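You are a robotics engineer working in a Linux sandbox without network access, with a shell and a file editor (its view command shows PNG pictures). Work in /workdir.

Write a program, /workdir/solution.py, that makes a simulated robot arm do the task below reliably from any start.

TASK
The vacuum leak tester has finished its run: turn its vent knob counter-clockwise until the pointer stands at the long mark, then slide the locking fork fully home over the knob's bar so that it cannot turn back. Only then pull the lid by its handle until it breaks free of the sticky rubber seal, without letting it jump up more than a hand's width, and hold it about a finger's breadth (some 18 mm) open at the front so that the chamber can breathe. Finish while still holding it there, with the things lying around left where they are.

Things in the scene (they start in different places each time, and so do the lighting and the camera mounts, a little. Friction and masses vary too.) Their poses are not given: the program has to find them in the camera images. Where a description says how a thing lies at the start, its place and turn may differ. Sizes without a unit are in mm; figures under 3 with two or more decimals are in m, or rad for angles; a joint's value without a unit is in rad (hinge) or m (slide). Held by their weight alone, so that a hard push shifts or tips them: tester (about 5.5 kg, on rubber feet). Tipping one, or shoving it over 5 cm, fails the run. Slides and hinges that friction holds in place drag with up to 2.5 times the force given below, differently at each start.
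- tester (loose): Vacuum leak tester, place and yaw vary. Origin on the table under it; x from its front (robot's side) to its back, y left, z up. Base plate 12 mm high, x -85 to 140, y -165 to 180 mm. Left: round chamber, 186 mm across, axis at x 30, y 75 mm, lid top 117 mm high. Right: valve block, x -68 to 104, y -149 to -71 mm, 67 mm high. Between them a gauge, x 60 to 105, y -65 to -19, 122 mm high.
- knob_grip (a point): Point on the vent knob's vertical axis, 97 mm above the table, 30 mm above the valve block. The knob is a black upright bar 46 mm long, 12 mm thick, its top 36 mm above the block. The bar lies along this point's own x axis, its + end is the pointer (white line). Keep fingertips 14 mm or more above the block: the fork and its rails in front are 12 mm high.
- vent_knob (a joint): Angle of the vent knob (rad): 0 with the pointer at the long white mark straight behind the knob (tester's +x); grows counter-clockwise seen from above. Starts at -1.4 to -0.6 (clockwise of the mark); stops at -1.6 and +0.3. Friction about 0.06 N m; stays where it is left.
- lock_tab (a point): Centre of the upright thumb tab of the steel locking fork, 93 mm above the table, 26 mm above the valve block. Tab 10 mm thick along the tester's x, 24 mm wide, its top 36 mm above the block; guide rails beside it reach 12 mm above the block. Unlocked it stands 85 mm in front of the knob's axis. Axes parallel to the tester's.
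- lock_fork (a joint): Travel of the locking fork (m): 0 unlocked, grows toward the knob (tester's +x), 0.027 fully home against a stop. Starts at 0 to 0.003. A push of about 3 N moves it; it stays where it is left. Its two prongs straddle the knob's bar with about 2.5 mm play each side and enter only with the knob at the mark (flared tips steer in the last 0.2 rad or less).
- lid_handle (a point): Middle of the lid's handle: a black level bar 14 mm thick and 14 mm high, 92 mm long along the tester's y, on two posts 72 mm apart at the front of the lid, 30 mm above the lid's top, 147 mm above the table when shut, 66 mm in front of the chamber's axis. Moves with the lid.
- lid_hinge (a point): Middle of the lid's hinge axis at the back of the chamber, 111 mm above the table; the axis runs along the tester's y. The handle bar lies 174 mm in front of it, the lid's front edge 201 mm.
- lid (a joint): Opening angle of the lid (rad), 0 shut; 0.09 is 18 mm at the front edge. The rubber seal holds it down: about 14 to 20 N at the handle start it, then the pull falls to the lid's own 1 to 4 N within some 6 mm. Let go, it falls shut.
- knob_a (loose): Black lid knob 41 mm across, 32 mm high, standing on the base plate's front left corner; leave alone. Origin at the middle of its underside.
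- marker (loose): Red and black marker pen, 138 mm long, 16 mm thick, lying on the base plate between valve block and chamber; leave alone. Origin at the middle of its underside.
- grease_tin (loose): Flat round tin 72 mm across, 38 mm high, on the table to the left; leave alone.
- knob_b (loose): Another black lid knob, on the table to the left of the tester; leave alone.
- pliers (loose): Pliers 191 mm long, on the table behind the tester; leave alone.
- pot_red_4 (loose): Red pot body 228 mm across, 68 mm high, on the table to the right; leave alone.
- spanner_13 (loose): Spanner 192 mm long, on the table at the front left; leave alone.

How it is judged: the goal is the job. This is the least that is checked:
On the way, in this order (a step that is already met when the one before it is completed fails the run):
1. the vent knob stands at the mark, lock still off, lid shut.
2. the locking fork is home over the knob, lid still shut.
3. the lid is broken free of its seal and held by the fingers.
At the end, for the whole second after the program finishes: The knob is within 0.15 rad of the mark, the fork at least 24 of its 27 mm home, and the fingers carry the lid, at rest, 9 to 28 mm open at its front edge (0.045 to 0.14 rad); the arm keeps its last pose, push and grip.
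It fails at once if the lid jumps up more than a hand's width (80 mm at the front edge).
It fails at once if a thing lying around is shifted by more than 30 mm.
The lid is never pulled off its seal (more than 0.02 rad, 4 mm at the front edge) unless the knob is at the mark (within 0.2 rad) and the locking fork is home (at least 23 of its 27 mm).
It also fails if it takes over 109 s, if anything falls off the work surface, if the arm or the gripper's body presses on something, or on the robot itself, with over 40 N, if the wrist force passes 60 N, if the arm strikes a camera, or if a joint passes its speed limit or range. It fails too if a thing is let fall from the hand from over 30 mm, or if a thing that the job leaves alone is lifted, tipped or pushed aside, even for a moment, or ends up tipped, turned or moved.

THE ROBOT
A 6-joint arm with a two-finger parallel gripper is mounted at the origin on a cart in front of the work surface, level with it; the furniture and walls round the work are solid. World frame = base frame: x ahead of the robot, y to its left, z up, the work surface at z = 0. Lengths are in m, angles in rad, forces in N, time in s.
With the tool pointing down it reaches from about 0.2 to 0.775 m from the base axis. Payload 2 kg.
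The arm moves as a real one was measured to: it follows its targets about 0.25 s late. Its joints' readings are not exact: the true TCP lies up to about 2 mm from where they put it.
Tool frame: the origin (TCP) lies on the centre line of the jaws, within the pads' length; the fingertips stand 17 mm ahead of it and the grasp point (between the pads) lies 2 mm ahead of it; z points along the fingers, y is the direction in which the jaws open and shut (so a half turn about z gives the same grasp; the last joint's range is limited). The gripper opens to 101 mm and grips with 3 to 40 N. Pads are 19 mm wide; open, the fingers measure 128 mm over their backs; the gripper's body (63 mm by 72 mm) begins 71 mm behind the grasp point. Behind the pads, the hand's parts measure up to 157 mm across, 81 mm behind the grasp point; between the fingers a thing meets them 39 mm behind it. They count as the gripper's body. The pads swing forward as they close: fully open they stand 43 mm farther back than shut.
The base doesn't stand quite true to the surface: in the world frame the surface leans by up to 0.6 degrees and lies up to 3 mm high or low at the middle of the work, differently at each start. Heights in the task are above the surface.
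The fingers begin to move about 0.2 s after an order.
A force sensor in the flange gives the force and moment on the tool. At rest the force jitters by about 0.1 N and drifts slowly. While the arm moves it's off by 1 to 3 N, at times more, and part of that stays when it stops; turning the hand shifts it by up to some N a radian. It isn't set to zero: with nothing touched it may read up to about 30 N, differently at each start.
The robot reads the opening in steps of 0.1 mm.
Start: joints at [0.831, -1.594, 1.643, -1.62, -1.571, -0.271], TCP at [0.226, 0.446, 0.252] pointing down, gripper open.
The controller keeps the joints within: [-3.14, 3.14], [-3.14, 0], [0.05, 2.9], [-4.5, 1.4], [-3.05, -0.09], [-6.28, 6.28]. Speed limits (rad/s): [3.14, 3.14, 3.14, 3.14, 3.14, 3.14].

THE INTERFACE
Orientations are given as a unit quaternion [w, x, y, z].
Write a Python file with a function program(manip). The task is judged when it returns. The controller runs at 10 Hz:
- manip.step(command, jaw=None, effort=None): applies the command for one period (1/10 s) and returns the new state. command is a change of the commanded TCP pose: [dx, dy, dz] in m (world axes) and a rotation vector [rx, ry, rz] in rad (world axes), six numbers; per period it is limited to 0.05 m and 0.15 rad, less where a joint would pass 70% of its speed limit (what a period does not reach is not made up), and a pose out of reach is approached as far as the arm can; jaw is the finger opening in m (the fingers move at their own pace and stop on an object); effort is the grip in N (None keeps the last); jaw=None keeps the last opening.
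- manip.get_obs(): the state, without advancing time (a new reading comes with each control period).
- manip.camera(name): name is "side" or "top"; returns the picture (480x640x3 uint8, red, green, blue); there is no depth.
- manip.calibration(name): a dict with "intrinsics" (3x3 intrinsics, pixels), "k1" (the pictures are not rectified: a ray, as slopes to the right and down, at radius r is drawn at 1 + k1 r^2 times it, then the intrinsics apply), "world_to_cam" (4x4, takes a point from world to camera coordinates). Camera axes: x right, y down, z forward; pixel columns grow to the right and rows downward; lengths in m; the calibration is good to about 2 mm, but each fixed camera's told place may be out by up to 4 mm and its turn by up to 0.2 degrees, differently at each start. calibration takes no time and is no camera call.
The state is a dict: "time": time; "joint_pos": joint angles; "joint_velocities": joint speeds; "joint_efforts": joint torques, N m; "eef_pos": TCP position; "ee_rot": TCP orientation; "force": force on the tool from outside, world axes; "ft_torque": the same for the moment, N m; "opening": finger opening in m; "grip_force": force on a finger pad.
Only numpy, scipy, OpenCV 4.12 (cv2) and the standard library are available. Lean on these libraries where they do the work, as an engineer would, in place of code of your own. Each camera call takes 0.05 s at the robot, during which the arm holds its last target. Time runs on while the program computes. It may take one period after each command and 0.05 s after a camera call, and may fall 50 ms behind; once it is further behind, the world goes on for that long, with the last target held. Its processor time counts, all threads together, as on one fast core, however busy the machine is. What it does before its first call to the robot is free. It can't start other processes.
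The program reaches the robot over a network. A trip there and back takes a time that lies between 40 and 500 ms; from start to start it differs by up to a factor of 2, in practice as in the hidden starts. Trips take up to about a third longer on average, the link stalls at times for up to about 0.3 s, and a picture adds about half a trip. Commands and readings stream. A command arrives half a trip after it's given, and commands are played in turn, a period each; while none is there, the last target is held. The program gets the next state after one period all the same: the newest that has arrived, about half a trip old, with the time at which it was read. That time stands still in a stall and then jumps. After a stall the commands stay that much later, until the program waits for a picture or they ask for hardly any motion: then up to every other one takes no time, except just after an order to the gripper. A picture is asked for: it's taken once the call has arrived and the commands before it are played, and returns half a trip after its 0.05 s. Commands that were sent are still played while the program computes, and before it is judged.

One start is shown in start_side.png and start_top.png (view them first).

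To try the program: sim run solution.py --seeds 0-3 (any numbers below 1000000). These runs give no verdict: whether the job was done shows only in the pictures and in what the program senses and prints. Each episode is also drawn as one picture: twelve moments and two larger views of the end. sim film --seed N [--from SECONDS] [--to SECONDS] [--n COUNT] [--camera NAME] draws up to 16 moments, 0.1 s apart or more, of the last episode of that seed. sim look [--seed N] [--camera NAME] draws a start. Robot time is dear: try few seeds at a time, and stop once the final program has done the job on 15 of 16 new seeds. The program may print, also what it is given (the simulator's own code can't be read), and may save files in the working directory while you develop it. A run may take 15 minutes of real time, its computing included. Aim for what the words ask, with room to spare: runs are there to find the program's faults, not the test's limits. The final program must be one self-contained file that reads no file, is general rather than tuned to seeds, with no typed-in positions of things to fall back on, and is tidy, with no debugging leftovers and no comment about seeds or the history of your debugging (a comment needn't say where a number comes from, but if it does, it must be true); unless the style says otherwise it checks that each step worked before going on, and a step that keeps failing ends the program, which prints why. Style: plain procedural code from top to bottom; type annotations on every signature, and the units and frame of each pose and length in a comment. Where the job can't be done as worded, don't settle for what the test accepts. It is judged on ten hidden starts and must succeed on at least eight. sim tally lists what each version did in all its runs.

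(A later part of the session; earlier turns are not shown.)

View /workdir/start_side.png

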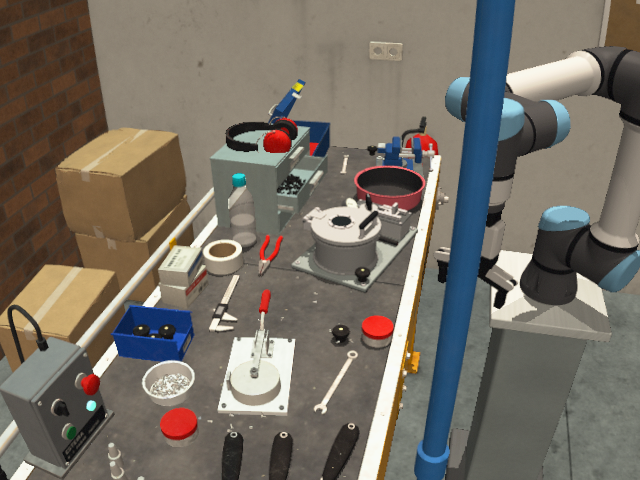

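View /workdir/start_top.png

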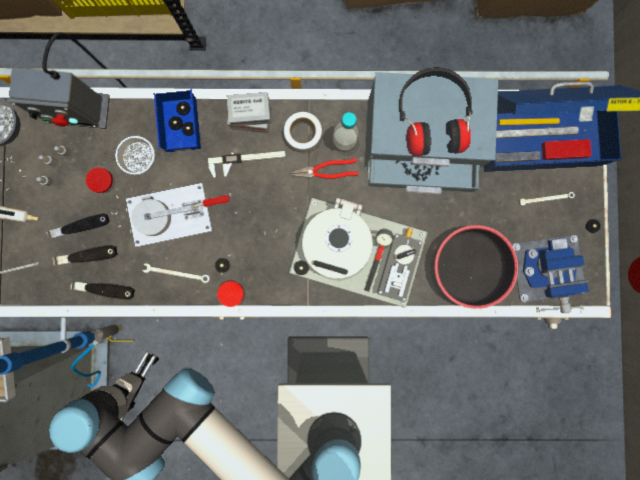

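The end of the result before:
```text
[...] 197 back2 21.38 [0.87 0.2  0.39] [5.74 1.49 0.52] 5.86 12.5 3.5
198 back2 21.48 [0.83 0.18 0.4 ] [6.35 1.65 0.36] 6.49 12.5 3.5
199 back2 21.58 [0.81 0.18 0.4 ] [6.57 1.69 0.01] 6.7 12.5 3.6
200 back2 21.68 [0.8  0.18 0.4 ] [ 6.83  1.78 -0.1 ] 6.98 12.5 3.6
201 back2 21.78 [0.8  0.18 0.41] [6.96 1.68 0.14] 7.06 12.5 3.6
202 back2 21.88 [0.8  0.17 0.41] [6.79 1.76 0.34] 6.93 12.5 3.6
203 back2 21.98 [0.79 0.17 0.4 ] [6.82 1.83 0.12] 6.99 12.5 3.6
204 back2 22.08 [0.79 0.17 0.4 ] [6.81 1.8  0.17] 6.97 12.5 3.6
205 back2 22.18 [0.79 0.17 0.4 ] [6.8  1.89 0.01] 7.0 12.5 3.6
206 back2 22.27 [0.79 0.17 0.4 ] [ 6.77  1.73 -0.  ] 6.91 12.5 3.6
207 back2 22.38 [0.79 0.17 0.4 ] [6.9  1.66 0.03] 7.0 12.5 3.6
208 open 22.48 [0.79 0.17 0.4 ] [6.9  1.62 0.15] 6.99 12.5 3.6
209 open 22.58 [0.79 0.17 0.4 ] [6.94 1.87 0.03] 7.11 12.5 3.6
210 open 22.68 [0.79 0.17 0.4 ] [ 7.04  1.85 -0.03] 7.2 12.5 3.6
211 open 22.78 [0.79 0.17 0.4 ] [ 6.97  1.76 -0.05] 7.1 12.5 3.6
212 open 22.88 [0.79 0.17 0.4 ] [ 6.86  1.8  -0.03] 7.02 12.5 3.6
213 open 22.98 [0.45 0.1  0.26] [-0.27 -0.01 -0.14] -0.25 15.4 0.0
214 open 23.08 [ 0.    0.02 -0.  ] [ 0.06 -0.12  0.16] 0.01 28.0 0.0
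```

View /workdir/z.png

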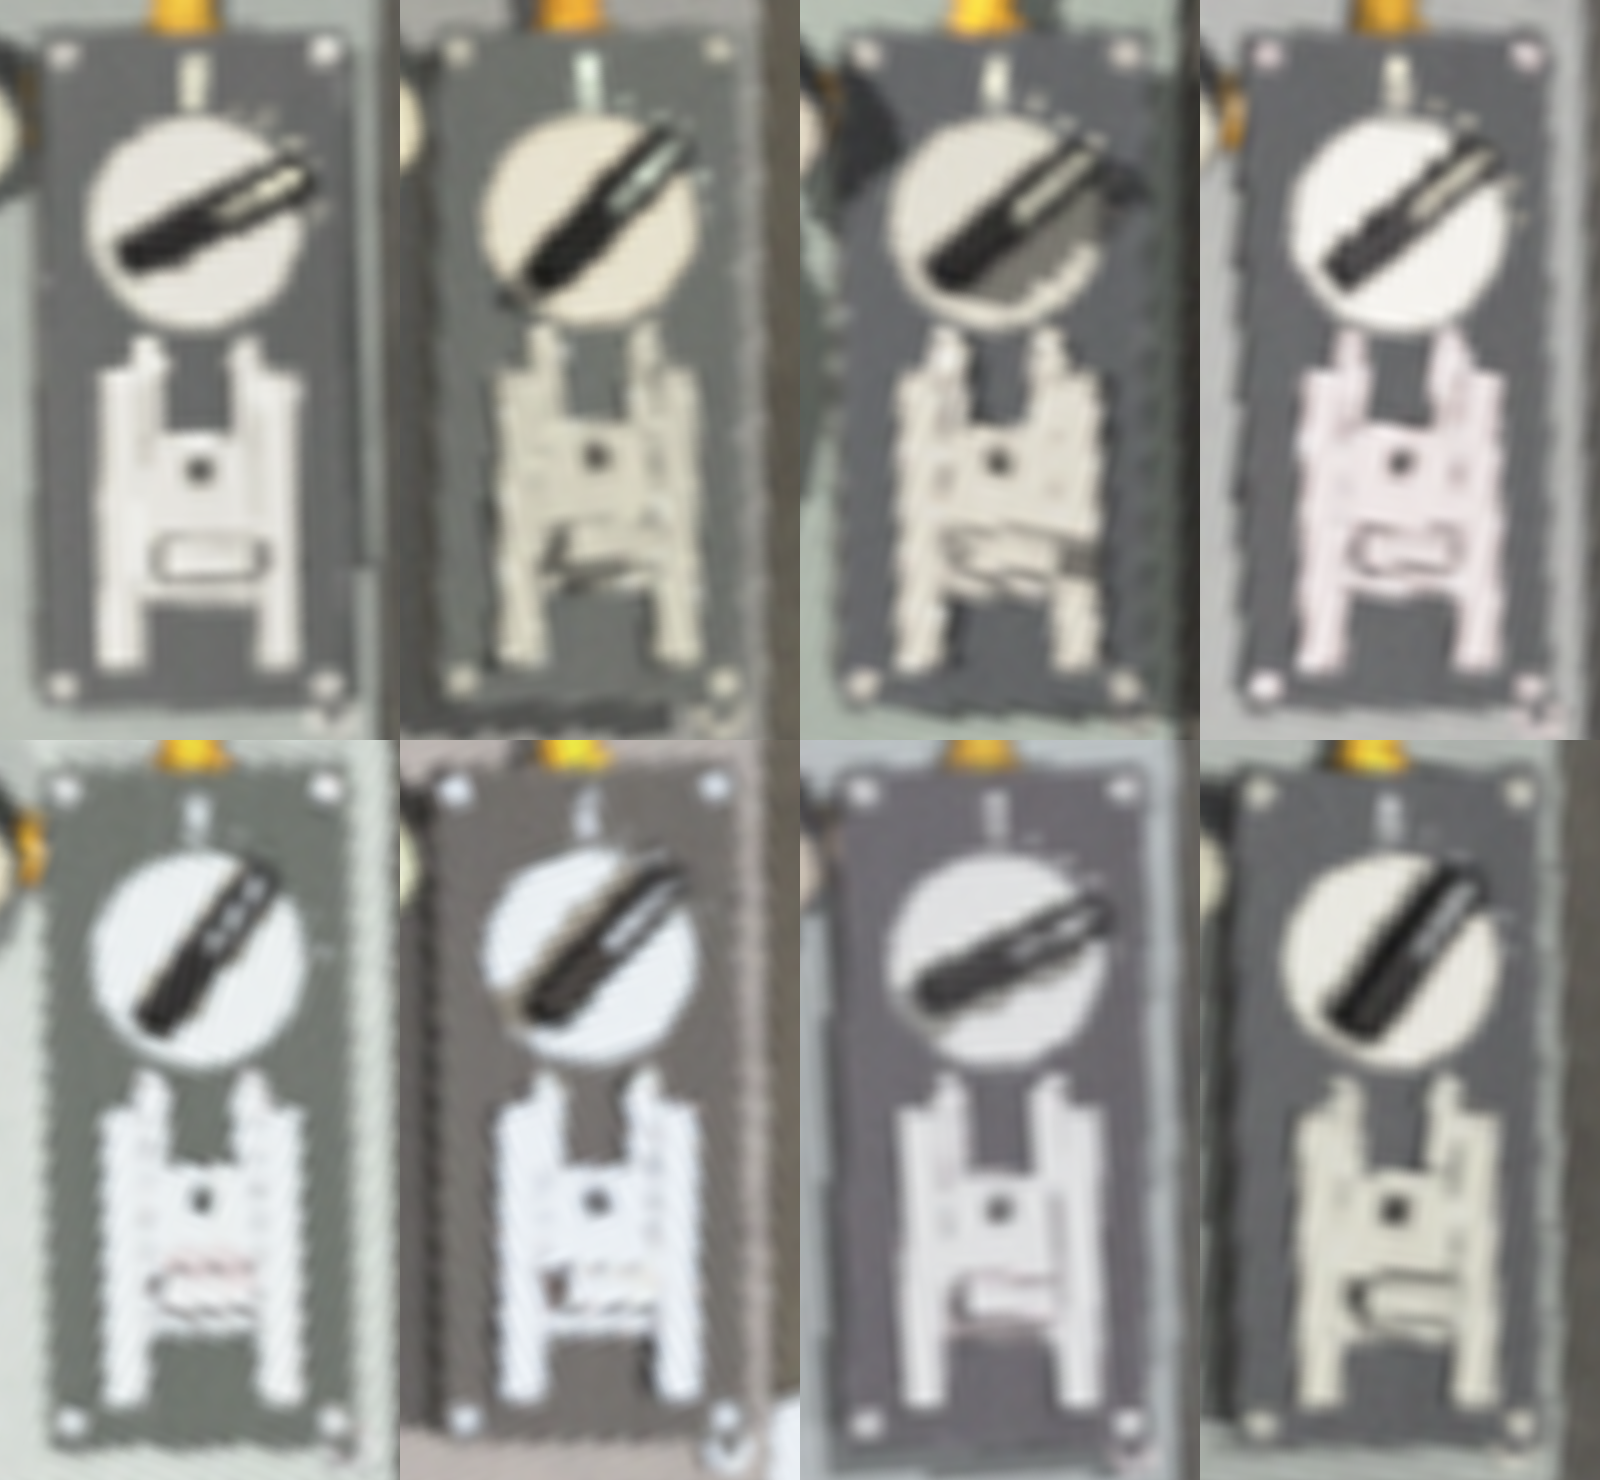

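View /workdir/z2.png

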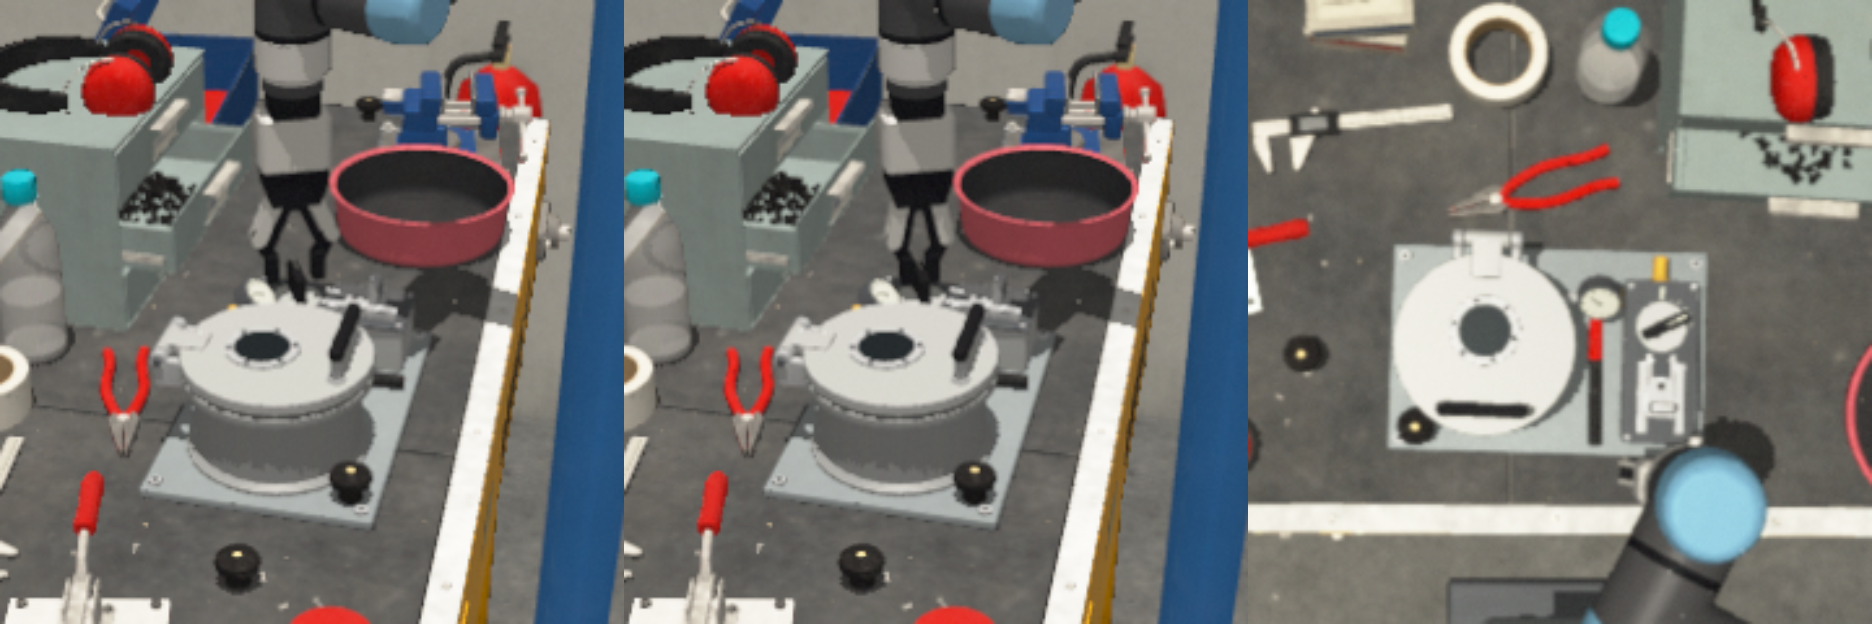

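```bash
cd /workdir; cat > solution.py <<'E'
"""Vent a vacuum leak tester: turn the knob, lock it with the fork, hold the lid ajar.

The top camera finds the tester and its knob. Light pinches on the fork's tab and
the knob's bar then take out the camera's error of place.

Lengths are in m, angles in rad, forces in N. The world frame is the robot's base
frame. The tester frame has its origin on the table under the tester, x to its back,
y left, z up. A "place" is [x, y, yaw]: a frame standing on its parent's z = 0 plane.
A "hand" is the commanded TCP pose in the world frame: {"pos": m, "rot": Rotation}.
"""
from typing import Any

import cv2
import numpy as np
from scipy.ndimage import gaussian_filter1d
from scipy.optimize import least_squares
from scipy.spatial.transform import Rotation

# Points of the tester (m, tester frame), with the lid shut and the fork unlocked.
LID = np.array([0.030, 0.075, 0.117])  # middle of the lid's top
WINDOW = np.array([0.044, 0.075, 0.120])  # middle of the lid's dark window
HANDLE = np.array([-0.036, 0.075, 0.147])  # middle of the handle's bar
HINGE = np.array([0.138, 0.075, 0.111])  # middle of the hinge axis
DIAL = np.array([0.055, -0.110, 0.071])  # middle of the white disc under the knob
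KNOB = np.array([0.055, -0.110, 0.105])  # TCP at the knob, fingertips 21 mm over the block
TAB = np.array([-0.030, -0.110, 0.105])  # TCP at the fork's tab, at the same height
LOOKOUT = np.array([-0.100, -0.110, 0.170])  # TCP where the arm leaves the knob in view

# Sizes (m).
LID_RADIUS, WINDOW_RADIUS, DIAL_RADIUS = 0.093, 0.026, 0.027
HANDLE_LENGTH, HANDLE_THICKNESS = 0.092, 0.014
KNOB_THICKNESS = 0.012
TAB_WIDTH, TAB_THICKNESS = 0.024, 0.010
FORK_TRAVEL = 0.027
LID_REACH = 0.201  # hinge to the lid's front edge
PAD_WIDTH = 0.019

# Heights of the TCP (m, world frame).
BLOCK_CLEAR_Z = 0.150  # fingertips pass over the knob and the tab
LID_CLEAR_Z = 0.200  # fingertips pass over all of the tester

LID_AJAR = 0.09  # rad, 18 mm at the front edge
KNOB_TOLERANCE = 0.08  # rad off the mark
PINCH_EFFORT, KNOB_EFFORT, HANDLE_EFFORT = 4.0, 25.0, 40.0  # N
FORCE_LIMIT = 32.0  # N of change during one move
PERIOD = 0.1  # s
TRIES = 2


class StepFailed(Exception):
    """A step of the job did not work; the message says why."""


# ---------------------------------------------------------------- geometry

def placed(place: np.ndarray, points: np.ndarray) -> np.ndarray:
    """Take points (m) from the frame at `place` to its parent frame."""
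    return points @ Rotation.from_euler("z", place[2]).as_matrix().T + [place[0], place[1], 0.0]


def heading(yaw: float) -> np.ndarray:
    """Level unit vector at `yaw` (rad) from the x axis."""
    return np.array([np.cos(yaw), np.sin(yaw), 0.0])


def pointing_down(yaw: float) -> Rotation:
    """Tool pointing down with its pads along `yaw` (rad, world frame)."""
    return Rotation.from_euler("xz", [np.pi, yaw])


def at_height(point: np.ndarray, z: float) -> np.ndarray:
    """`point` (m) moved up or down to height `z` (m, same frame)."""
    return np.array([point[0], point[1], z])


def level_grid(xs: np.ndarray, ys: np.ndarray, z: float) -> np.ndarray:
    """Points (m) of a level grid, rows along x and columns along y."""
    x, y = np.meshgrid(xs, ys, indexing="ij")
    return np.stack([x, y, np.full_like(x, z)], axis=-1)


# ---------------------------------------------------------------- vision

def take_view(manip: Any, name: str) -> dict:
    """A grey picture together with its camera's calibration."""
    return {"grey": manip.camera(name).astype(np.float32).mean(axis=2), **manip.calibration(name)}


def brightness(view: dict, points: np.ndarray) -> np.ndarray:
    """Grey values seen at a rows x columns array of points (m, world frame)."""
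    world_to_cam, intrinsics = np.asarray(view["world_to_cam"]), np.asarray(view["intrinsics"])
    in_camera = points @ world_to_cam[:3, :3].T + world_to_cam[:3, 3]
    slopes = in_camera[..., :2] / in_camera[..., 2:]
    slopes *= 1.0 + view["k1"] * np.sum(slopes**2, axis=-1, keepdims=True)
    pixels = slopes @ intrinsics[:2, :2].T + intrinsics[:2, 2]
    return cv2.remap(view["grey"], pixels.astype(np.float32), None, cv2.INTER_CUBIC)


def match_lid(view: dict) -> tuple[np.ndarray, float]:
    """Rough place of the tester (world frame) from the lid's pattern, and the correlation."""
    cell, half = 0.003, 33  # m a cell; cells from the pattern's middle to its edge
    xs, ys = np.arange(0.2, 0.9, cell), np.arange(-0.5, 0.55, cell)  # m, world: the arm's reach
    plan = brightness(view, level_grid(xs, ys, LID[2]))
    span = np.arange(-half, half + 1) * cell
    best_place, best_score = np.zeros(3), -1.0
    for yaw in np.arange(-1.0, 1.01, 0.05):
        points = placed(np.array([LID[0], LID[1], -yaw]), level_grid(span, span, 0.0))[..., :2]
        on_lid = np.linalg.norm(points - LID[:2], axis=-1) < LID_RADIUS
        on_window = np.linalg.norm(points - WINDOW[:2], axis=-1) < WINDOW_RADIUS
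        on_handle = np.all(2 * abs(points - HANDLE[:2]) < [HANDLE_THICKNESS, HANDLE_LENGTH], axis=-1)
        pattern = (on_lid & ~on_window & ~on_handle).astype(np.float32)
        _, score, _, (col, row) = cv2.minMaxLoc(cv2.matchTemplate(plan, pattern, cv2.TM_CCOEFF_NORMED))
        if score > best_score:
            origin = placed(np.array([xs[row + half], ys[col + half], yaw]), -LID)
            best_place, best_score = np.array([origin[0], origin[1], yaw]), score
    return best_place, best_score


def tester_outline() -> tuple[np.ndarray, np.ndarray]:
    """Points on edges seen from above (m, tester frame), and their normals from light to dark."""
    points, normals = [], []
    for centre, radius, count, sign in ((LID, LID_RADIUS, 50, 1), (WINDOW, WINDOW_RADIUS, 20, -1),
                                        (DIAL, DIAL_RADIUS, 30, 1)):
        outward = np.array([heading(a) for a in np.linspace(0, 2 * np.pi, count, endpoint=False)])
        points.append(centre + radius * outward)
        normals.append(sign * outward)
    for start, end, normal, count in (
            ((-0.085, -0.150, 0.012), (-0.085, 0.120, 0.012), (-1, 0, 0), 25),  # plate, front
            ((0.140, -0.150, 0.012), (0.140, 0.000, 0.012), (1, 0, 0), 20),  # plate, back
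            ((-0.070, -0.165, 0.012), (0.130, -0.165, 0.012), (0, -1, 0), 15),  # plate, right
            ((-0.043, 0.040, 0.150), (-0.043, 0.110, 0.150), (1, 0, 0), 12),  # handle, front
            ((-0.029, 0.040, 0.150), (-0.029, 0.110, 0.150), (-1, 0, 0), 12)):  # handle, back
        points.append(np.linspace(start, end, count))
        normals.append(np.tile(normal, (count, 1)))
    return np.vstack(points), np.vstack(normals)


def fit_outline(view: dict, place: np.ndarray) -> tuple[np.ndarray, float]:
    """Refine the tester's place (world frame); also the share of the outline that fits."""
    points, normals = tester_outline()
    for reach in (0.012, 0.006, 0.004):  # m searched to each side of an edge
        shifts = np.arange(-reach, reach, 0.00025)
        profiles = brightness(view, placed(place, points[:, None] + shifts[:, None] * normals[:, None]))
        slopes = gaussian_filter1d(profiles, 5, axis=1, order=1, mode="nearest")
        edges = placed(place, points + shifts[slopes.argmin(axis=1), None] * normals)
        across = Rotation.from_euler("z", place[2]).apply(normals)
        fit = least_squares(lambda p: np.sum((placed(p, points) - edges) * across, axis=1),
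                            place, loss="cauchy", f_scale=0.001)
        place = fit.x
    return place, float(np.mean(abs(fit.fun) < 0.002))


def look_at_tester(manip: Any) -> tuple[np.ndarray, float]:
    """The tester's place as the top camera sees it (world frame), and the knob's angle (rad)."""
    for _ in range(TRIES):
        view = take_view(manip, "top")
        place, score = match_lid(view)
        place, share = fit_outline(view, place)
        if score > 0.5 and share > 0.55:
            return place, knob_angle(view, place)
    raise StepFailed(f"the tester was not found (lid match {score:.2f}, outline fit {share:.2f})")


def knob_angle(view: dict, place: np.ndarray) -> float:
    """Angle (rad from the mark) at which the knob's black bar best covers the dark pixels."""
    # Two strips along the bar, either side of its white line (m, knob frame, table at z = 0).
    strips = level_grid(np.arange(-0.021, 0.0211, 0.002), np.array([-0.005, -0.004, 0.004, 0.005]), 0.090)
    angles = np.arange(-1.7, 0.4, 0.01)
    greys = [brightness(view, placed(place, placed(np.array([KNOB[0], KNOB[1], a]), strips))).mean()
             for a in angles]
    return float(angles[gaussian_filter1d(greys, 4).argmin()])


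def lid_swing(place: np.ndarray, angle: float) -> Rotation:
    """Turn (world frame) that opens the lid by `angle` (rad)."""
    return Rotation.from_rotvec(angle * heading(place[2] + np.pi / 2))


def lid_angle(shut: dict, now: dict, place: np.ndarray) -> tuple[float, float]:
    """How far (rad) the lid has swung between two side views, and the correlation there."""
    # The left front quarter of the lid's top and the window, which face the side camera.
    spokes = np.array([heading(a) for a in np.linspace(np.pi / 2, 0.85 * np.pi, 40)])
    rim = LID + np.linspace(0.070, LID_RADIUS + 0.012, 24)[:, None, None] * spokes
    hinge = placed(place, HINGE)
    arms = placed(place, rim) - hinge
    pattern = brightness(shut, hinge + arms).ravel()
    angles = np.arange(-0.02, 0.2, 0.002)
    scores = [np.corrcoef(pattern, brightness(now, hinge + arms @ lid_swing(place, a).as_matrix().T).ravel())[0, 1]
              for a in angles]
    return float(angles[np.argmax(scores)]), float(np.max(scores))


# ---------------------------------------------------------------- motion

def command(manip: Any, hand: dict, pos: np.ndarray, rot: Rotation) -> dict:
    """Command the TCP pose `pos` (m), `rot` (world frame) for one period; returns the state."""
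    change = np.concatenate([pos - hand["pos"], (rot * hand["rot"].inv()).as_rotvec()])
    hand["pos"], hand["rot"] = pos, rot
    return manip.step(change)


def settle(manip: Any) -> dict:
    """Wait until all commands are played and the arm and fingers rest; returns the state."""
    manip.step(np.zeros(6))
    manip.camera("top")  # returns only once the link has played every command
    readings = [manip.step(np.zeros(6))]
    for _ in range(40):
        state = manip.step(np.zeros(6))
        if state["time"] > readings[-1]["time"]:
            readings.append(state)
        recent = [np.append(r["eef_pos"], r["opening"]) for r in readings[-4:]]
        if len(recent) == 4 and np.ptp(recent, axis=0).max() < 0.0004:
            return {**state, "force": np.mean([r["force"] for r in readings[-3:]], axis=0)}
    raise StepFailed("the arm does not come to rest")


def eased(duration: float) -> np.ndarray:
    """Share of a move done after each period, starting and ending gently over `duration` (s)."""
    count = max(3, int(np.ceil(duration / PERIOD)))
    return (1 - np.cos(np.pi * np.arange(1, count + 1) / count)) / 2


def move(manip: Any, hand: dict, pos: np.ndarray, rot: Rotation,
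         speed: float = 0.14, turn_rate: float = 0.8) -> None:
    """Move straight to `pos` (m), `rot` (world frame) at mean speeds in m/s and rad/s."""
    start_pos, start_rot = hand["pos"], hand["rot"]
    turn = (rot * start_rot.inv()).as_rotvec()
    start_force = manip.get_obs()["force"]
    for share in eased(max(np.linalg.norm(pos - start_pos) / speed, np.linalg.norm(turn) / turn_rate)):
        state = command(manip, hand, start_pos + share * (pos - start_pos),
                        Rotation.from_rotvec(share * turn) * start_rot)
        if np.linalg.norm(state["force"] - start_force) > FORCE_LIMIT:
            command(manip, hand, state["eef_pos"], Rotation.from_quat(state["ee_rot"], scalar_first=True))
            raise StepFailed("the hand met an unexpected resistance")


def set_jaw(manip: Any, opening: float, effort: float = PINCH_EFFORT) -> None:
    """Order a finger opening (m) and a grip (N)."""
    manip.step(np.zeros(6), jaw=opening, effort=effort)


def reach_down(manip: Any, hand: dict, pos: np.ndarray, yaw: float, opening: float, clear_z: float) -> dict:
    """Go up to `clear_z`, over, and down to `pos` (m, world frame); returns the state at rest."""
    if hand["pos"][2] < clear_z:
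        move(manip, hand, at_height(hand["pos"], clear_z), hand["rot"], speed=0.08)
    set_jaw(manip, opening)
    move(manip, hand, at_height(pos, clear_z), pointing_down(yaw))
    before = settle(manip)
    move(manip, hand, pos, hand["rot"], speed=0.04)
    state = settle(manip)
    if np.linalg.norm(state["force"] - before["force"]) > 10.0:
        move(manip, hand, at_height(pos, clear_z), hand["rot"], speed=0.04)
        raise StepFailed("the fingers landed on something")
    return state


def pinch(manip: Any, hand: dict, free: dict, thickness: float, name: str) -> np.ndarray:
    """Close lightly on a part `thickness` (m) thick; returns the TCP (m, world) that centres it.

    `free` is the state before the touch. Off centre, the first pad to touch stops both
    fingers: the opening tells how far off the part is, and the force to which side.
    """
    set_jaw(manip, 0.0)
    state = settle(manip)
    excess = state["opening"] - thickness
    if excess < -0.002 or state["grip_force"] < 1.0:
        raise StepFailed(f"the {name} is not between the fingers")
    across = hand["rot"].apply([0.0, 1.0, 0.0])
    side = np.sign((state["force"] - free["force"]) @ across)
    return hand["pos"] + ((state["eef_pos"] - hand["pos"]) @ across + side * max(excess, 0.0) / 2) * across


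def grip(manip: Any, hand: dict, pos: np.ndarray, thickness: float, effort: float, name: str) -> dict:
    """Centre the lightly closed fingers at `pos` (m, world frame) and grip; returns the state."""
    move(manip, hand, pos, hand["rot"], speed=0.005)
    settle(manip)
    set_jaw(manip, 0.0, effort)
    state = settle(manip)
    if not holds(state, thickness, effort):
        raise StepFailed(f"no firm grip on the {name}")
    return state


def holds(state: dict, thickness: float, effort: float) -> bool:
    """Whether the fingers grip a part `thickness` (m) thick with about `effort` (N)."""
    return abs(state["opening"] - thickness) < 0.003 and state["grip_force"] > 0.4 * effort


def release(manip: Any, opening: float) -> None:
    """Open the fingers to `opening` (m) and wait for them."""
    set_jaw(manip, opening)
    if settle(manip)["opening"] < opening - 0.003:
        raise StepFailed("the fingers did not open")


# ---------------------------------------------------------------- the job

def feel_sideways(manip: Any, hand: dict, place: np.ndarray) -> np.ndarray:
    """The tester's place (world frame), corrected along its y axis by a pinch on the tab."""
    tab, opening = placed(place, TAB), TAB_WIDTH + 0.024  # m
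    move(manip, hand, at_height(tab, LID_CLEAR_Z), pointing_down(place[2]), speed=0.17)
    free = reach_down(manip, hand, tab, place[2], opening, BLOCK_CLEAR_Z)
    shift = pinch(manip, hand, free, TAB_WIDTH, "fork's tab") - tab
    release(manip, opening)
    return place + [shift[0], shift[1], 0.0]


def turn_knob(manip: Any, hand: dict, place: np.ndarray, angle: float) -> np.ndarray:
    """Turn the knob from `angle` (rad) to the mark; returns the place corrected along its x axis."""
    for _ in range(TRIES):
        knob, yaw = placed(place, KNOB), place[2] + angle
        free = reach_down(manip, hand, knob, yaw, KNOB_THICKNESS + 0.024, BLOCK_CLEAR_Z)
        shift = pinch(manip, hand, free, KNOB_THICKNESS, "knob") - knob
        if angle < -0.4:  # the bar lies aslant, so the error across it reveals the error along x
            across, back = heading(yaw + np.pi / 2), heading(place[2])
            shift = back * (shift @ across) / (back @ across)
        place = place + [shift[0], shift[1], 0.0]
        grip(manip, hand, knob + shift, KNOB_THICKNESS, KNOB_EFFORT, "knob")
        move(manip, hand, hand["pos"], pointing_down(place[2]), turn_rate=0.35)
        settle(manip)
        release(manip, KNOB_THICKNESS + 0.014)
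        move(manip, hand, at_height(hand["pos"], BLOCK_CLEAR_Z), hand["rot"], speed=0.08)
        move(manip, hand, placed(place, LOOKOUT), hand["rot"])
        settle(manip)
        _, angle = look_at_tester(manip)
        print(f"knob seen {angle:+.2f} rad from the mark")
        if abs(angle) < KNOB_TOLERANCE:
            return place
    raise StepFailed("the knob does not stay at the mark")


def slide_fork(manip: Any, hand: dict, place: np.ndarray) -> None:
    """Push the fork's tab with the shut fingers until the fork meets its stop."""
    back = heading(place[2])
    touch = placed(place, TAB) - back * (TAB_THICKNESS + PAD_WIDTH) / 2  # TCP (m, world) at travel 0
    free = reach_down(manip, hand, touch - 0.008 * back, place[2], 0.0, BLOCK_CLEAR_Z)
    for _ in range(TRIES):
        move(manip, hand, touch + (FORK_TRAVEL - 0.004) * back, hand["rot"], speed=0.010)
        drag = (free["force"] - settle(manip)["force"]) @ back
        for _ in range(80):  # creep, since the force is read late
            state = command(manip, hand, hand["pos"] + 0.00012 * back, hand["rot"])
            if (free["force"] - state["force"]) @ back > max(drag + 4.0, 11.0):
                break
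        state = settle(manip)
        push, travel = (free["force"] - state["force"]) @ back, (state["eef_pos"] - touch) @ back
        print(f"fork pushed to {1000 * travel:.1f} mm with {push:.0f} N")
        move(manip, hand, hand["pos"] - 0.008 * back, hand["rot"], speed=0.02)
        if push > 9.5 and travel > FORK_TRAVEL - 0.003:
            return
    raise StepFailed("the fork does not go home against its stop")


def open_lid(manip: Any, hand: dict, place: np.ndarray) -> None:
    """Grip the handle, swing the lid off its seal about the hinge and keep it ajar."""
    free = reach_down(manip, hand, placed(place, HANDLE), place[2] + np.pi / 2,
                      HANDLE_THICKNESS + 0.022, LID_CLEAR_Z)
    handle = pinch(manip, hand, free, HANDLE_THICKNESS, "handle")
    grip(manip, hand, handle, HANDLE_THICKNESS, HANDLE_EFFORT, "handle")
    shut = take_view(manip, "side")
    hinge = handle + placed(place, HINGE) - placed(place, HANDLE)  # m, world frame
    upright, swung, angle = hand["rot"], 0.0, 0.0
    for _ in range(TRIES + 1):
        swung += LID_AJAR - angle
        swing = lid_swing(place, swung)
        move(manip, hand, hinge + swing.apply(handle - hinge), swing * upright, speed=0.004)
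        if not holds(settle(manip), HANDLE_THICKNESS, HANDLE_EFFORT):
            raise StepFailed("the handle slipped out of the fingers")
        angle, score = lid_angle(shut, take_view(manip, "side"), place)
        print(f"lid seen {1000 * LID_REACH * angle:.1f} mm open at the front (match {score:.2f})")
        if abs(angle - LID_AJAR) < 0.02:
            return
        if score < 0.7 or abs(swung - angle) > 0.04:
            break
    raise StepFailed("the lid is not seen to follow the hand")


def program(manip: Any) -> None:
    """Do the whole job; if a step fails, stop and say why."""
    state = manip.get_obs()
    hand = {"pos": np.array(state["eef_pos"]), "rot": Rotation.from_quat(state["ee_rot"], scalar_first=True)}
    try:
        place, angle = look_at_tester(manip)
        place = feel_sideways(manip, hand, place)
        place = turn_knob(manip, hand, place, angle)
        slide_fork(manip, hand, place)
        open_lid(manip, hand, place)
        print("done: vented, locked, lid held ajar")
    except StepFailed as failure:
        print(f"stopped: {failure}")
E
cat > wrap.txt <<'E'

import pickle, time, sys
_program=program
class W:
    def __init__(s,m): s.m=m;s.L=[];s.I=[]
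    def tag(s):
        f=sys._getframe(2);n=[]
        while f and f.f_code.co_name!='program': n.append(f.f_code.co_name);f=f.f_back
        return '/'.join(x for x in n[::-1] if x!='command')
    def step(s,c,**k):
        o=s.m.step(c,**k);s.L.append((s.tag(),np.array(c),o));return o
    def camera(s,n):
        i=s.m.camera(n);s.I.append((s.tag(),n,i,len(s.L)));return i
    def __getattr__(s,a): return getattr(s.m,a)
_l=look_at_tester;PL=[]
def look_at_tester(m):
    r=_l(m);print('look',r[0].round(4),round(r[1],2));PL.append(r);return r
_t=slide_fork
def slide_fork(m,h,p):
    print('felt shift mm',((p-PL[0][0])*1e3).round(1));_t(m,h,p)
def program(manip):
    w=W(manip);o=manip.get_obs()
    try:_program(w)
    finally: pickle.dump((w.L,w.I,o,PL,{n:manip.calibration(n) for n in('top','side')}),open('data/r_%d.pkl'%time.time_ns(),'wb'))
E
cat > show.py <<'E'
import pickle,glob,sys,numpy as np,itertools
np.set_printoptions(precision=1,suppress=True,linewidth=200)
f=sorted(glob.glob('data/r_*'))[int(sys.argv[1])]
L,I,o0,PL,C=pickle.load(open(f,'rb'));yaw=PL[0][0][2]
Rz=np.array([[np.cos(yaw),np.sin(yaw),0],[-np.sin(yaw),np.cos(yaw),0],[0,0,1]]);org=np.r_[PL[0][0][:2],0]
for t,g in itertools.groupby(L,key=lambda x:x[0]):
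    g=list(g)
    for x in (g[::2] if len(sys.argv)>2 and any(k in t for k in sys.argv[2:]) else [])+[g[-1]]:
        o=x[2];print(f"{t:45s}{o['time']:6.1f}",Rz@(o['eef_pos']-org)*1e3,Rz@(o['force']-o0['force']),round(o['opening']*1e3,1),round(o['grip_force'],1))
E
cat solution.py wrap.txt > dev.py; sim run dev.py --seeds 0; python show.py -1 turn_knob/move slide_fork open_lid/move
```

```text
seed 0: ran (61.53 s, 0.47 s of it while the program computed)
  peaks (forces smoothed over 0.04 s; joint_speed as a share of its limit): {'wrist_N': 20.23, 'joint_speed': 0.38}
  printed:
    look [ 0.5177  0.0273 -0.026 ] -1.14
    look [ 0.5177  0.0274 -0.0269] -0.05
    knob seen -0.05 rad from the mark
    felt shift mm [-1.6 -0.1  0. ]
    fork pushed to 26.3 mm with 17 N
    lid seen 16.1 mm open at the front (match 0.97)
    done: vented, locked, lid held ajar
seed 0 drawn, picture: /workdir/pics/film_10_0.png
1 run
feel_sideways/move                              4.2 [-50.3 -70.  204.1] [ 4.9 -4.6 -0.3] 100.8 0.0
feel_sideways/reach_down/set_jaw                4.3 [-45.  -80.3 203. ] [ 5.8 -4.9  0. ] 100.8 0.0
feel_sideways/reach_down/move                   4.7 [ -31.7 -106.6  200.4] [ 5.2 -4.9 -0.6] 100.8 0.0
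feel_sideways/reach_down/settle                 6.0 [ -30. -110.  150.] [ 5.5 -4.8 -0. ] 47.9 0.0
feel_sideways/reach_down/move                   7.2 [ -29.9 -110.   127.6] [ 5.5 -4.7  0.9] 47.9 0.0
feel_sideways/reach_down/settle                 8.2 [ -30. -110.  105.] [ 5.8 -4.6  0.5] 47.9 0.0
feel_sideways/pinch/set_jaw                     8.3 [ -30. -110.  105.] [ 5.8 -4.5  0.6] 47.9 0.0
feel_sideways/pinch/settle                      9.4 [ -30.  -110.2  105.1] [ 4.8 -5.9  1.5] 23.7 5.7
feel_sideways/release/set_jaw                   9.5 [ -30.  -110.2  105.1] [ 4.7 -6.   1.6] 23.7 5.7
feel_sideways/release/settle                   10.6 [ -30. -110.  105.] [ 5.3 -4.9  0. ] 47.9 0.0
turn_knob/reach_down/move                      11.2 [ -30.1 -110.   107.1] [ 5.2 -4.6 -0.9] 47.9 0.0
turn_knob/reach_down/set_jaw                   11.3 [ -30.1 -110.   111.8] [ 5.4 -5.1 -1. ] 47.9 0.0
turn_knob/reach_down/move                      12.8 [  24.7 -110.2  150.2] [ 4.5 -9.4  0. ] 36.0 0.0
turn_knob/reach_down/settle                    13.9 [  55.  -110.2  150. ] [  3.  -12.1  -0.3] 36.0 0.0
turn_knob/reach_down/move                      15.1 [  55.1 -110.2  127.6] [  3.2 -11.7   0.8] 36.0 0.0
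turn_knob/reach_down/settle                    16.2 [  55.  -110.2  105. ] [  3.8 -11.7   0.3] 36.0 0.0
turn_knob/pinch/set_jaw                        16.3 [  55.  -110.2  105. ] [  3.4 -11.8   0.3] 36.0 0.0
turn_knob/pinch/settle                         17.4 [  54.6 -110.4  105.1] [ -2.5 -13.3   5.4] 13.8 3.0
turn_knob/grip/move                            17.8 [  54.6 -110.4  105.1] [ -2.7 -13.3   5.2] 13.8 3.0
turn_knob/grip/settle                          18.9 [  53.6 -110.7  105.3] [  3.6 -15.4   2.3] 12.5 3.3
turn_knob/grip/set_jaw                         19.0 [  53.6 -110.7  105.3] [  3.2 -15.2   2.3] 12.5 3.3
turn_knob/grip/settle                          20.1 [  53.6 -110.7  105.5] [  1.5 -15.2   5.8] 10.8 25.2
turn_knob/move                                 20.2 [  53.6 -110.7  105.5] [  1.8 -15.    5.8] 10.8 25.2
turn_knob/move                                 20.4 [  53.6 -110.7  105.5] [  1.5 -14.9   5.9] 10.8 25.2
turn_knob/move                                 20.6 [  53.6 -110.7  105.5] [  1.7 -15.2   5.9] 10.8 25.1
turn_knob/move                                 20.8 [  53.6 -110.7  105.5] [  1.8 -15.    5.9] 10.8 24.5
turn_knob/move                                 21.0 [  53.6 -110.7  105.5] [  2.1 -14.8   5.8] 10.8 24.3
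turn_knob/move                                 21.2 [  53.6 -110.7  105.5] [  2.5 -14.6   5.6] 10.8 24.3
turn_knob/move                                 21.4 [  53.7 -110.7  105.5] [  3.2 -13.9   6. ] 10.8 24.2
turn_knob/move                                 21.6 [  53.7 -110.6  105.5] [  4.1 -13.3   4.2] 10.8 24.2
turn_knob/move                                 21.8 [  53.8 -110.6  105.5] [  5.4 -11.9   4.8] 10.8 24.1
turn_knob/move                                 22.0 [  53.8 -110.5  105.5] [  6.2 -11.    3.9] 10.8 24.1
turn_knob/move                                 22.2 [  53.9 -110.5  105.5] [  6.8 -10.5   3.5] 10.8 24.0
turn_knob/move                                 22.4 [  54.  -110.4  105.5] [ 7.6 -8.6  3.8] 10.8 24.0
turn_knob/move                                 22.6 [  54.  -110.3  105.5] [ 8.6 -8.5  3.2] 10.8 24.0
turn_knob/move                                 22.8 [  54.  -110.2  105.5] [ 8.5 -6.5  3.7] 10.8 24.0
turn_knob/move                                 23.0 [  54.1 -110.1  105.5] [ 8.7 -5.6  3.1] 10.8 24.0
turn_knob/move                                 23.1 [  54.1 -110.1  105.5] [ 9.2 -4.3  2.9] 10.8 24.0
turn_knob/move                                 23.4 [  54.1 -110.   105.5] [ 9.2 -3.6  3.3] 10.8 24.0
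turn_knob/move                                 23.4 [  54.1 -110.   105.5] [ 9.2 -3.6  3.3] 10.8 24.0
turn_knob/settle                               24.4 [  54.1 -109.9  105.5] [ 9.3 -2.7  3. ] 10.8 24.0
turn_knob/release/set_jaw                      24.6 [  54.1 -109.9  105.5] [ 9.4 -2.7  2.9] 10.8 24.0
turn_knob/release/settle                       25.6 [  53.5 -110.2  105. ] [ 5.6 -5.  -0.2] 26.0 0.0
turn_knob/move                                 25.7 [  53.5 -110.2  105. ] [ 5.6 -5.  -0.1] 26.0 0.0
turn_knob/move                                 25.9 [  53.5 -110.2  105. ] [ 5.8 -5.1 -0.2] 26.0 0.0
turn_knob/move                                 26.1 [  53.4 -110.2  105.3] [ 5.6 -5.1 -0.7] 26.0 0.0
turn_knob/move                                 26.3 [  53.4 -110.1  111.8] [ 5.6 -5.1 -0.8] 26.0 0.0
turn_knob/move                                 26.5 [  53.6 -110.2  128.8] [ 5.7 -4.5 -0.9] 26.0 0.0
turn_knob/move                                 26.7 [  53.4 -110.2  143.6] [ 5.8 -5.3 -0.4] 26.0 0.0
turn_knob/move                                 26.9 [  47.9 -110.2  149.1] [ 6.3 -4.6 -0.6] 26.0 0.0
turn_knob/move                                 27.1 [  26.4 -110.4  153.4] [ 6.5 -4.9  0. ] 26.0 0.0
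turn_knob/move                                 27.3 [  -4.5 -110.5  158.1] [ 5.4 -4.4 -0.5] 26.0 0.0
turn_knob/move                                 27.4 [ -15.6 -110.5  159.4] [ 6.4 -5.   0.3] 26.0 0.0
turn_knob/settle                               28.7 [-101.5 -110.2  170. ] [ 6.4 -4.6 -0.2] 26.0 0.0
slide_fork/slide_fork/reach_down/set_jaw       29.6 [-101.5 -110.2  170. ] [ 6.3 -4.8 -0.2] 26.0 0.0
slide_fork/slide_fork/reach_down/set_jaw       29.6 [-101.5 -110.2  170. ] [ 6.3 -4.8 -0.2] 26.0 0.0
slide_fork/slide_fork/reach_down/move          29.7 [-101.5 -110.2  170. ] [ 6.3 -4.7 -0.1] 26.0 0.0
slide_fork/slide_fork/reach_down/move          29.9 [-101.5 -110.2  170. ] [ 6.4 -4.5 -0.1] 26.0 0.0
slide_fork/slide_fork/reach_down/move          30.0 [-101.5 -110.2  170. ] [ 6.4 -4.5 -0. ] 26.0 0.0
slide_fork/slide_fork/reach_down/settle        30.1 [-100.7 -110.2  169.6] [ 5.9 -5.   0.1] 21.0 0.0
slide_fork/slide_fork/reach_down/settle        30.9 [ -54.4 -110.2  150.1] [ 5.1 -4.8  0.6] -0.0 0.0
slide_fork/slide_fork/reach_down/settle        31.1 [ -54.1 -110.2  150. ] [ 5.  -5.   0.5] -0.0 0.0
slide_fork/slide_fork/reach_down/settle        31.2 [ -54.1 -110.2  150. ] [ 5.4 -4.7  0.5] -0.0 0.0
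slide_fork/slide_fork/reach_down/move          31.3 [ -54.1 -110.2  150. ] [ 5.3 -4.8  0.6] -0.0 0.0
slide_fork/slide_fork/reach_down/move          31.5 [ -54.1 -110.2  150. ] [ 5.3 -5.   0.5] -0.0 0.0
slide_fork/slide_fork/reach_down/move          31.7 [ -54.  -110.2  149.9] [ 5.4 -4.8  0.8] -0.0 0.0
slide_fork/slide_fork/reach_down/move          31.9 [ -54.  -110.2  148.3] [ 5.4 -4.9  0.4] -0.0 0.0
slide_fork/slide_fork/reach_down/move          32.1 [ -54.  -110.2  142.5] [ 5.5 -4.8  0.8] -0.0 0.0
slide_fork/slide_fork/reach_down/move          32.3 [ -54.  -110.2  133.1] [ 5.4 -4.9  0.3] -0.0 0.0
slide_fork/slide_fork/reach_down/move          32.4 [ -54.  -110.2  127.6] [ 5.5 -5.3  0.1] -0.0 0.0
slide_fork/slide_fork/reach_down/settle        32.5 [ -54.  -110.2  122.2] [ 5.8 -4.9  0.3] -0.0 0.0
slide_fork/slide_fork/reach_down/settle        33.3 [ -54.1 -110.2  105.1] [ 5.8 -4.6  0.7] -0.0 0.0
slide_fork/slide_fork/reach_down/settle        33.5 [ -54.  -110.2  105. ] [ 5.7 -4.5  0.7] -0.0 0.0
slide_fork/slide_fork/reach_down/settle        33.5 [ -54.  -110.2  105. ] [ 5.7 -4.5  0.7] -0.0 0.0
slide_fork/slide_fork/move                     33.6 [ -54.  -110.2  105. ] [ 5.5 -4.3  0.6] -0.0 0.0
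slide_fork/slide_fork/move                     33.8 [ -54.  -110.2  105. ] [ 5.8 -4.6  0.7] -0.0 0.0
slide_fork/slide_fork/move                     34.0 [ -54.  -110.2  105. ] [ 5.5 -4.7  0.6] -0.0 0.0
slide_fork/slide_fork/move                     34.2 [ -53.8 -110.2  105. ] [ 5.7 -4.8  0.6] -0.0 0.0
slide_fork/slide_fork/move                     34.4 [ -53.2 -110.2  105. ] [ 5.7 -5.1  0.4] -0.0 0.0
slide_fork/slide_fork/move                     34.6 [ -52.  -110.2  105. ] [ 5.4 -4.7  0.4] -0.0 0.0
slide_fork/slide_fork/move                     34.8 [ -50.2 -110.2  105. ] [ 5.2 -4.8  0.6] -0.0 0.0
slide_fork/slide_fork/move                     35.0 [ -47.9 -110.2  105. ] [ 5.3 -4.5 -0.3] -0.0 0.0
slide_fork/slide_fork/move                     35.2 [ -45.6 -110.2  105. ] [ 1.  -4.6  2.9] 0.0 2.1
slide_fork/slide_fork/move                     35.4 [ -42.7 -110.2  105. ] [ 1.  -5.1  2.8] 0.0 2.1
slide_fork/slide_fork/move                     35.6 [ -39.6 -110.1  105. ] [ 1.2 -4.5  3.2] 0.0 2.1
slide_fork/slide_fork/move                     35.8 [ -36.5 -110.1  105. ] [ 0.4 -4.2  3. ] 0.0 2.1
slide_fork/slide_fork/move                     36.0 [ -33.5 -110.1  105. ] [ 0.9 -4.6  4. ] 0.0 2.1
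slide_fork/slide_fork/move                     36.2 [ -30.7 -110.1  105. ] [ 1.5 -3.9  3. ] 0.0 2.1
slide_fork/slide_fork/move                     36.4 [ -28.3 -110.1  105. ] [ 0.5 -4.1  2.8] 0.0 2.1
slide_fork/slide_fork/move                     36.6 [ -26.3 -110.1  105. ] [ 0.6 -3.9  2.8] 0.0 2.1
slide_fork/slide_fork/move                     36.6 [ -26.3 -110.1  105. ] [ 0.6 -3.9  2.8] 0.0 2.1
slide_fork/slide_fork/settle                   36.7 [ -25.5 -110.1  105. ] [ 0.6 -3.9  3. ] 0.0 2.1
slide_fork/slide_fork/settle                   37.5 [ -23.4 -110.1  105. ] [ 1.2 -4.2  3. ] 0.0 2.0
slide_fork/slide_fork/settle                   37.7 [ -23.4 -110.1  105. ] [ 1.1 -4.3  3. ] 0.0 2.0
slide_fork/slide_fork/settle                   37.7 [ -23.4 -110.1  105. ] [ 1.1 -4.3  3. ] 0.0 2.0
slide_fork/slide_fork                          37.8 [ -23.3 -110.1  105. ] [ 1.1 -4.3  3.1] 0.0 2.0
slide_fork/slide_fork                          38.0 [ -23.3 -110.1  105. ] [ 1.4 -4.3  3.2] 0.0 2.0
slide_fork/slide_fork                          38.2 [ -23.3 -110.1  105. ] [ 1.3 -4.3  3.1] 0.0 2.0
slide_fork/slide_fork                          38.4 [ -23.2 -110.1  105. ] [ 1.5 -4.5  3.2] 0.0 2.0
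slide_fork/slide_fork                          38.6 [ -23.  -110.1  105. ] [ 1.3 -4.2  3.1] 0.0 2.0
slide_fork/slide_fork                          38.8 [ -22.7 -110.1  105. ] [ 1.3 -4.1  3. ] 0.0 2.0
slide_fork/slide_fork                          39.0 [ -22.5 -110.1  105. ] [ 1.4 -4.1  3.1] 0.0 2.0
slide_fork/slide_fork                          39.2 [ -22.3 -110.1  105. ] [ 1.2 -3.7  3.1] 0.0 2.0
slide_fork/slide_fork                          39.4 [ -22.  -110.1  105. ] [ 1.3 -3.7  2.9] 0.0 2.0
slide_fork/slide_fork                          39.6 [ -21.8 -110.1  105. ] [ 1.3 -3.5  3.2] 0.0 2.0
slide_fork/slide_fork                          39.8 [ -21.6 -110.1  105. ] [ 1.2 -3.8  3.1] 0.0 2.0
slide_fork/slide_fork                          40.0 [ -21.3 -110.1  105. ] [ 1.1 -3.6  3.1] 0.0 2.0
slide_fork/slide_fork                          40.2 [ -21.1 -110.1  105. ] [ 1.2 -3.6  3. ] 0.0 2.0
slide_fork/slide_fork                          40.4 [ -20.8 -110.1  105. ] [ 1.3 -3.6  3. ] 0.0 2.0
slide_fork/slide_fork                          40.6 [ -20.6 -110.1  105. ] [ 1.1 -3.2  3.1] 0.0 2.0
slide_fork/slide_fork                          40.8 [ -20.4 -110.1  105. ] [ 1.  -3.4  3.1] 0.0 2.0
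slide_fork/slide_fork                          41.0 [ -20.2 -110.1  104.9] [-1.2 -3.1  4.7] 0.0 3.0
slide_fork/slide_fork                          41.2 [ -20.1 -110.1  104.9] [-2.9 -3.2  5.8] 0.0 4.0
slide_fork/slide_fork                          41.4 [ -20.  -110.1  104.9] [-4.7 -2.9  7.3] 0.0 4.9
slide_fork/slide_fork                          41.5 [ -20.  -110.1  104.9] [-5.6 -2.8  7.7] 0.0 5.4
slide_fork/slide_fork/settle                   41.6 [ -19.9 -110.1  104.9] [-6.5 -2.7  8.6] 0.0 5.9
slide_fork/slide_fork/settle                   42.4 [ -19.7 -110.1  104.9] [-11.3  -2.6  11.6] 0.0 8.2
slide_fork/slide_fork/settle                   42.6 [ -19.7 -110.1  104.9] [-11.2  -2.6  11.8] 0.0 8.2
slide_fork/slide_fork/settle                   42.6 [ -19.7 -110.1  104.9] [-11.2  -2.6  11.8] 0.0 8.2
slide_fork/slide_fork/move                     42.7 [ -19.7 -110.1  104.9] [-11.2  -2.8  11.7] 0.0 8.2
slide_fork/slide_fork/move                     42.9 [ -19.7 -110.1  104.9] [-11.2  -2.7  11.7] 0.0 8.2
slide_fork/slide_fork/move                     43.0 [ -19.7 -110.1  104.9] [-11.3  -2.7  11.8] 0.0 8.2
open_lid/reach_down/move                       44.2 [ -26.2 -110.3  153.1] [ 6.  -4.4 -0.3] -0.0 0.0
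open_lid/reach_down/set_jaw                    44.3 [ -26.1 -110.3  164.4] [ 6.  -4.1 -1. ] -0.0 0.0
open_lid/reach_down/move                       46.3 [-34.8  34.7 200. ] [-0.1 -0.7 -0.4] 36.0 0.0
open_lid/reach_down/settle                     47.4 [-37.5  74.8 200. ] [-3.5  0.1  0.2] 36.0 0.0
open_lid/reach_down/move                       48.8 [-37.5  74.8 167.6] [-3.  0.  0.] 36.0 0.0
open_lid/reach_down/settle                     49.9 [-37.5  74.8 147. ] [-3.1  0.1  0.4] 36.0 0.0
open_lid/pinch/set_jaw                         50.0 [-37.6  74.8 147. ] [-3.1 -0.   0.1] 36.0 0.0
open_lid/pinch/settle                          51.1 [-37.9  74.9 147. ] [-9.  -0.6  5.5] 15.7 3.0
open_lid/grip/move                             51.5 [-37.9  74.9 147. ] [-9.2 -0.3  5.6] 15.7 3.0
open_lid/grip/settle                           52.6 [-38.9  74.8 147.2] [-6.4 -0.7  4.5] 14.0 3.1
open_lid/grip/set_jaw                          52.7 [-38.9  74.8 147.2] [-6.1 -0.9  4.3] 14.0 3.1
open_lid/grip/settle                           53.8 [-38.9  74.8 147.4] [-8.3 -0.7  8.8] 12.8 38.8
open_lid/move                                  54.4 [-38.9  74.8 147.4] [-8.4 -0.5  9.1] 12.8 38.8
open_lid/move                                  54.6 [-38.9  74.8 147.4] [-8.4 -0.7  9. ] 12.8 38.8
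open_lid/move                                  54.8 [-38.9  74.8 147.4] [-8.2 -0.6  9. ] 12.8 38.8
open_lid/move                                  55.0 [-38.9  74.8 147.4] [-8.1 -0.4  7.9] 12.8 38.6
open_lid/move                                  55.2 [-38.9  74.8 147.5] [-7.6 -0.4  5.1] 12.8 38.2
open_lid/move                                  55.4 [-38.9  74.9 147.6] [-5.9 -0.2 -0.1] 12.8 37.5
open_lid/move                                  55.6 [-38.9  74.9 147.9] [-5.1 -0.3 -2.7] 12.8 37.1
open_lid/move                                  55.8 [-38.7  74.8 148.5] [-4.9 -0.2 -5.1] 12.8 36.8
open_lid/move                                  56.0 [-38.6  74.8 149.1] [-3.9 -0.6 -8.3] 12.8 36.3
open_lid/move                                  56.2 [-38.5  74.8 149.9] [ -3.3  -1.2 -13. ] 12.8 35.9
open_lid/move                                  56.4 [-38.3  74.8 150.6] [ -1.3  -1.1 -19.8] 12.7 36.1
open_lid/move                                  56.6 [-38.   74.8 151.8] [ -3.6  -1.  -13.5] 12.7 37.1
open_lid/move                                  56.8 [-37.6  74.7 153.4] [-5.7 -1.4 -9.1] 12.7 37.7
open_lid/move                                  57.0 [-37.3  74.7 154.7] [-7.3 -1.  -5.3] 12.7 38.2
open_lid/move                                  57.2 [-37.   74.7 156. ] [-6.6 -1.1 -5.8] 12.7 38.1
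open_lid/move                                  57.4 [-36.7  74.7 157.1] [-6.4 -0.9 -6.7] 12.7 38.0
open_lid/move                                  57.6 [-36.4  74.7 158.2] [-6.7 -1.4 -7.1] 12.7 38.0
open_lid/move                                  57.8 [-36.2  74.7 159.2] [-6.6 -1.3 -6.3] 12.7 38.1
open_lid/move                                  58.0 [-35.9  74.7 160. ] [-6.5 -0.8 -5.2] 12.7 38.3
open_lid/move                                  58.2 [-35.7  74.7 160.8] [-6.4 -1.4 -5.9] 12.7 38.2
open_lid/move                                  58.3 [-35.7  74.7 161. ] [-6.5 -1.1 -4.8] 12.7 38.3
open_lid/settle                                59.4 [-35.4  74.7 162. ] [-6.1 -0.9 -6. ] 12.7 38.1
```

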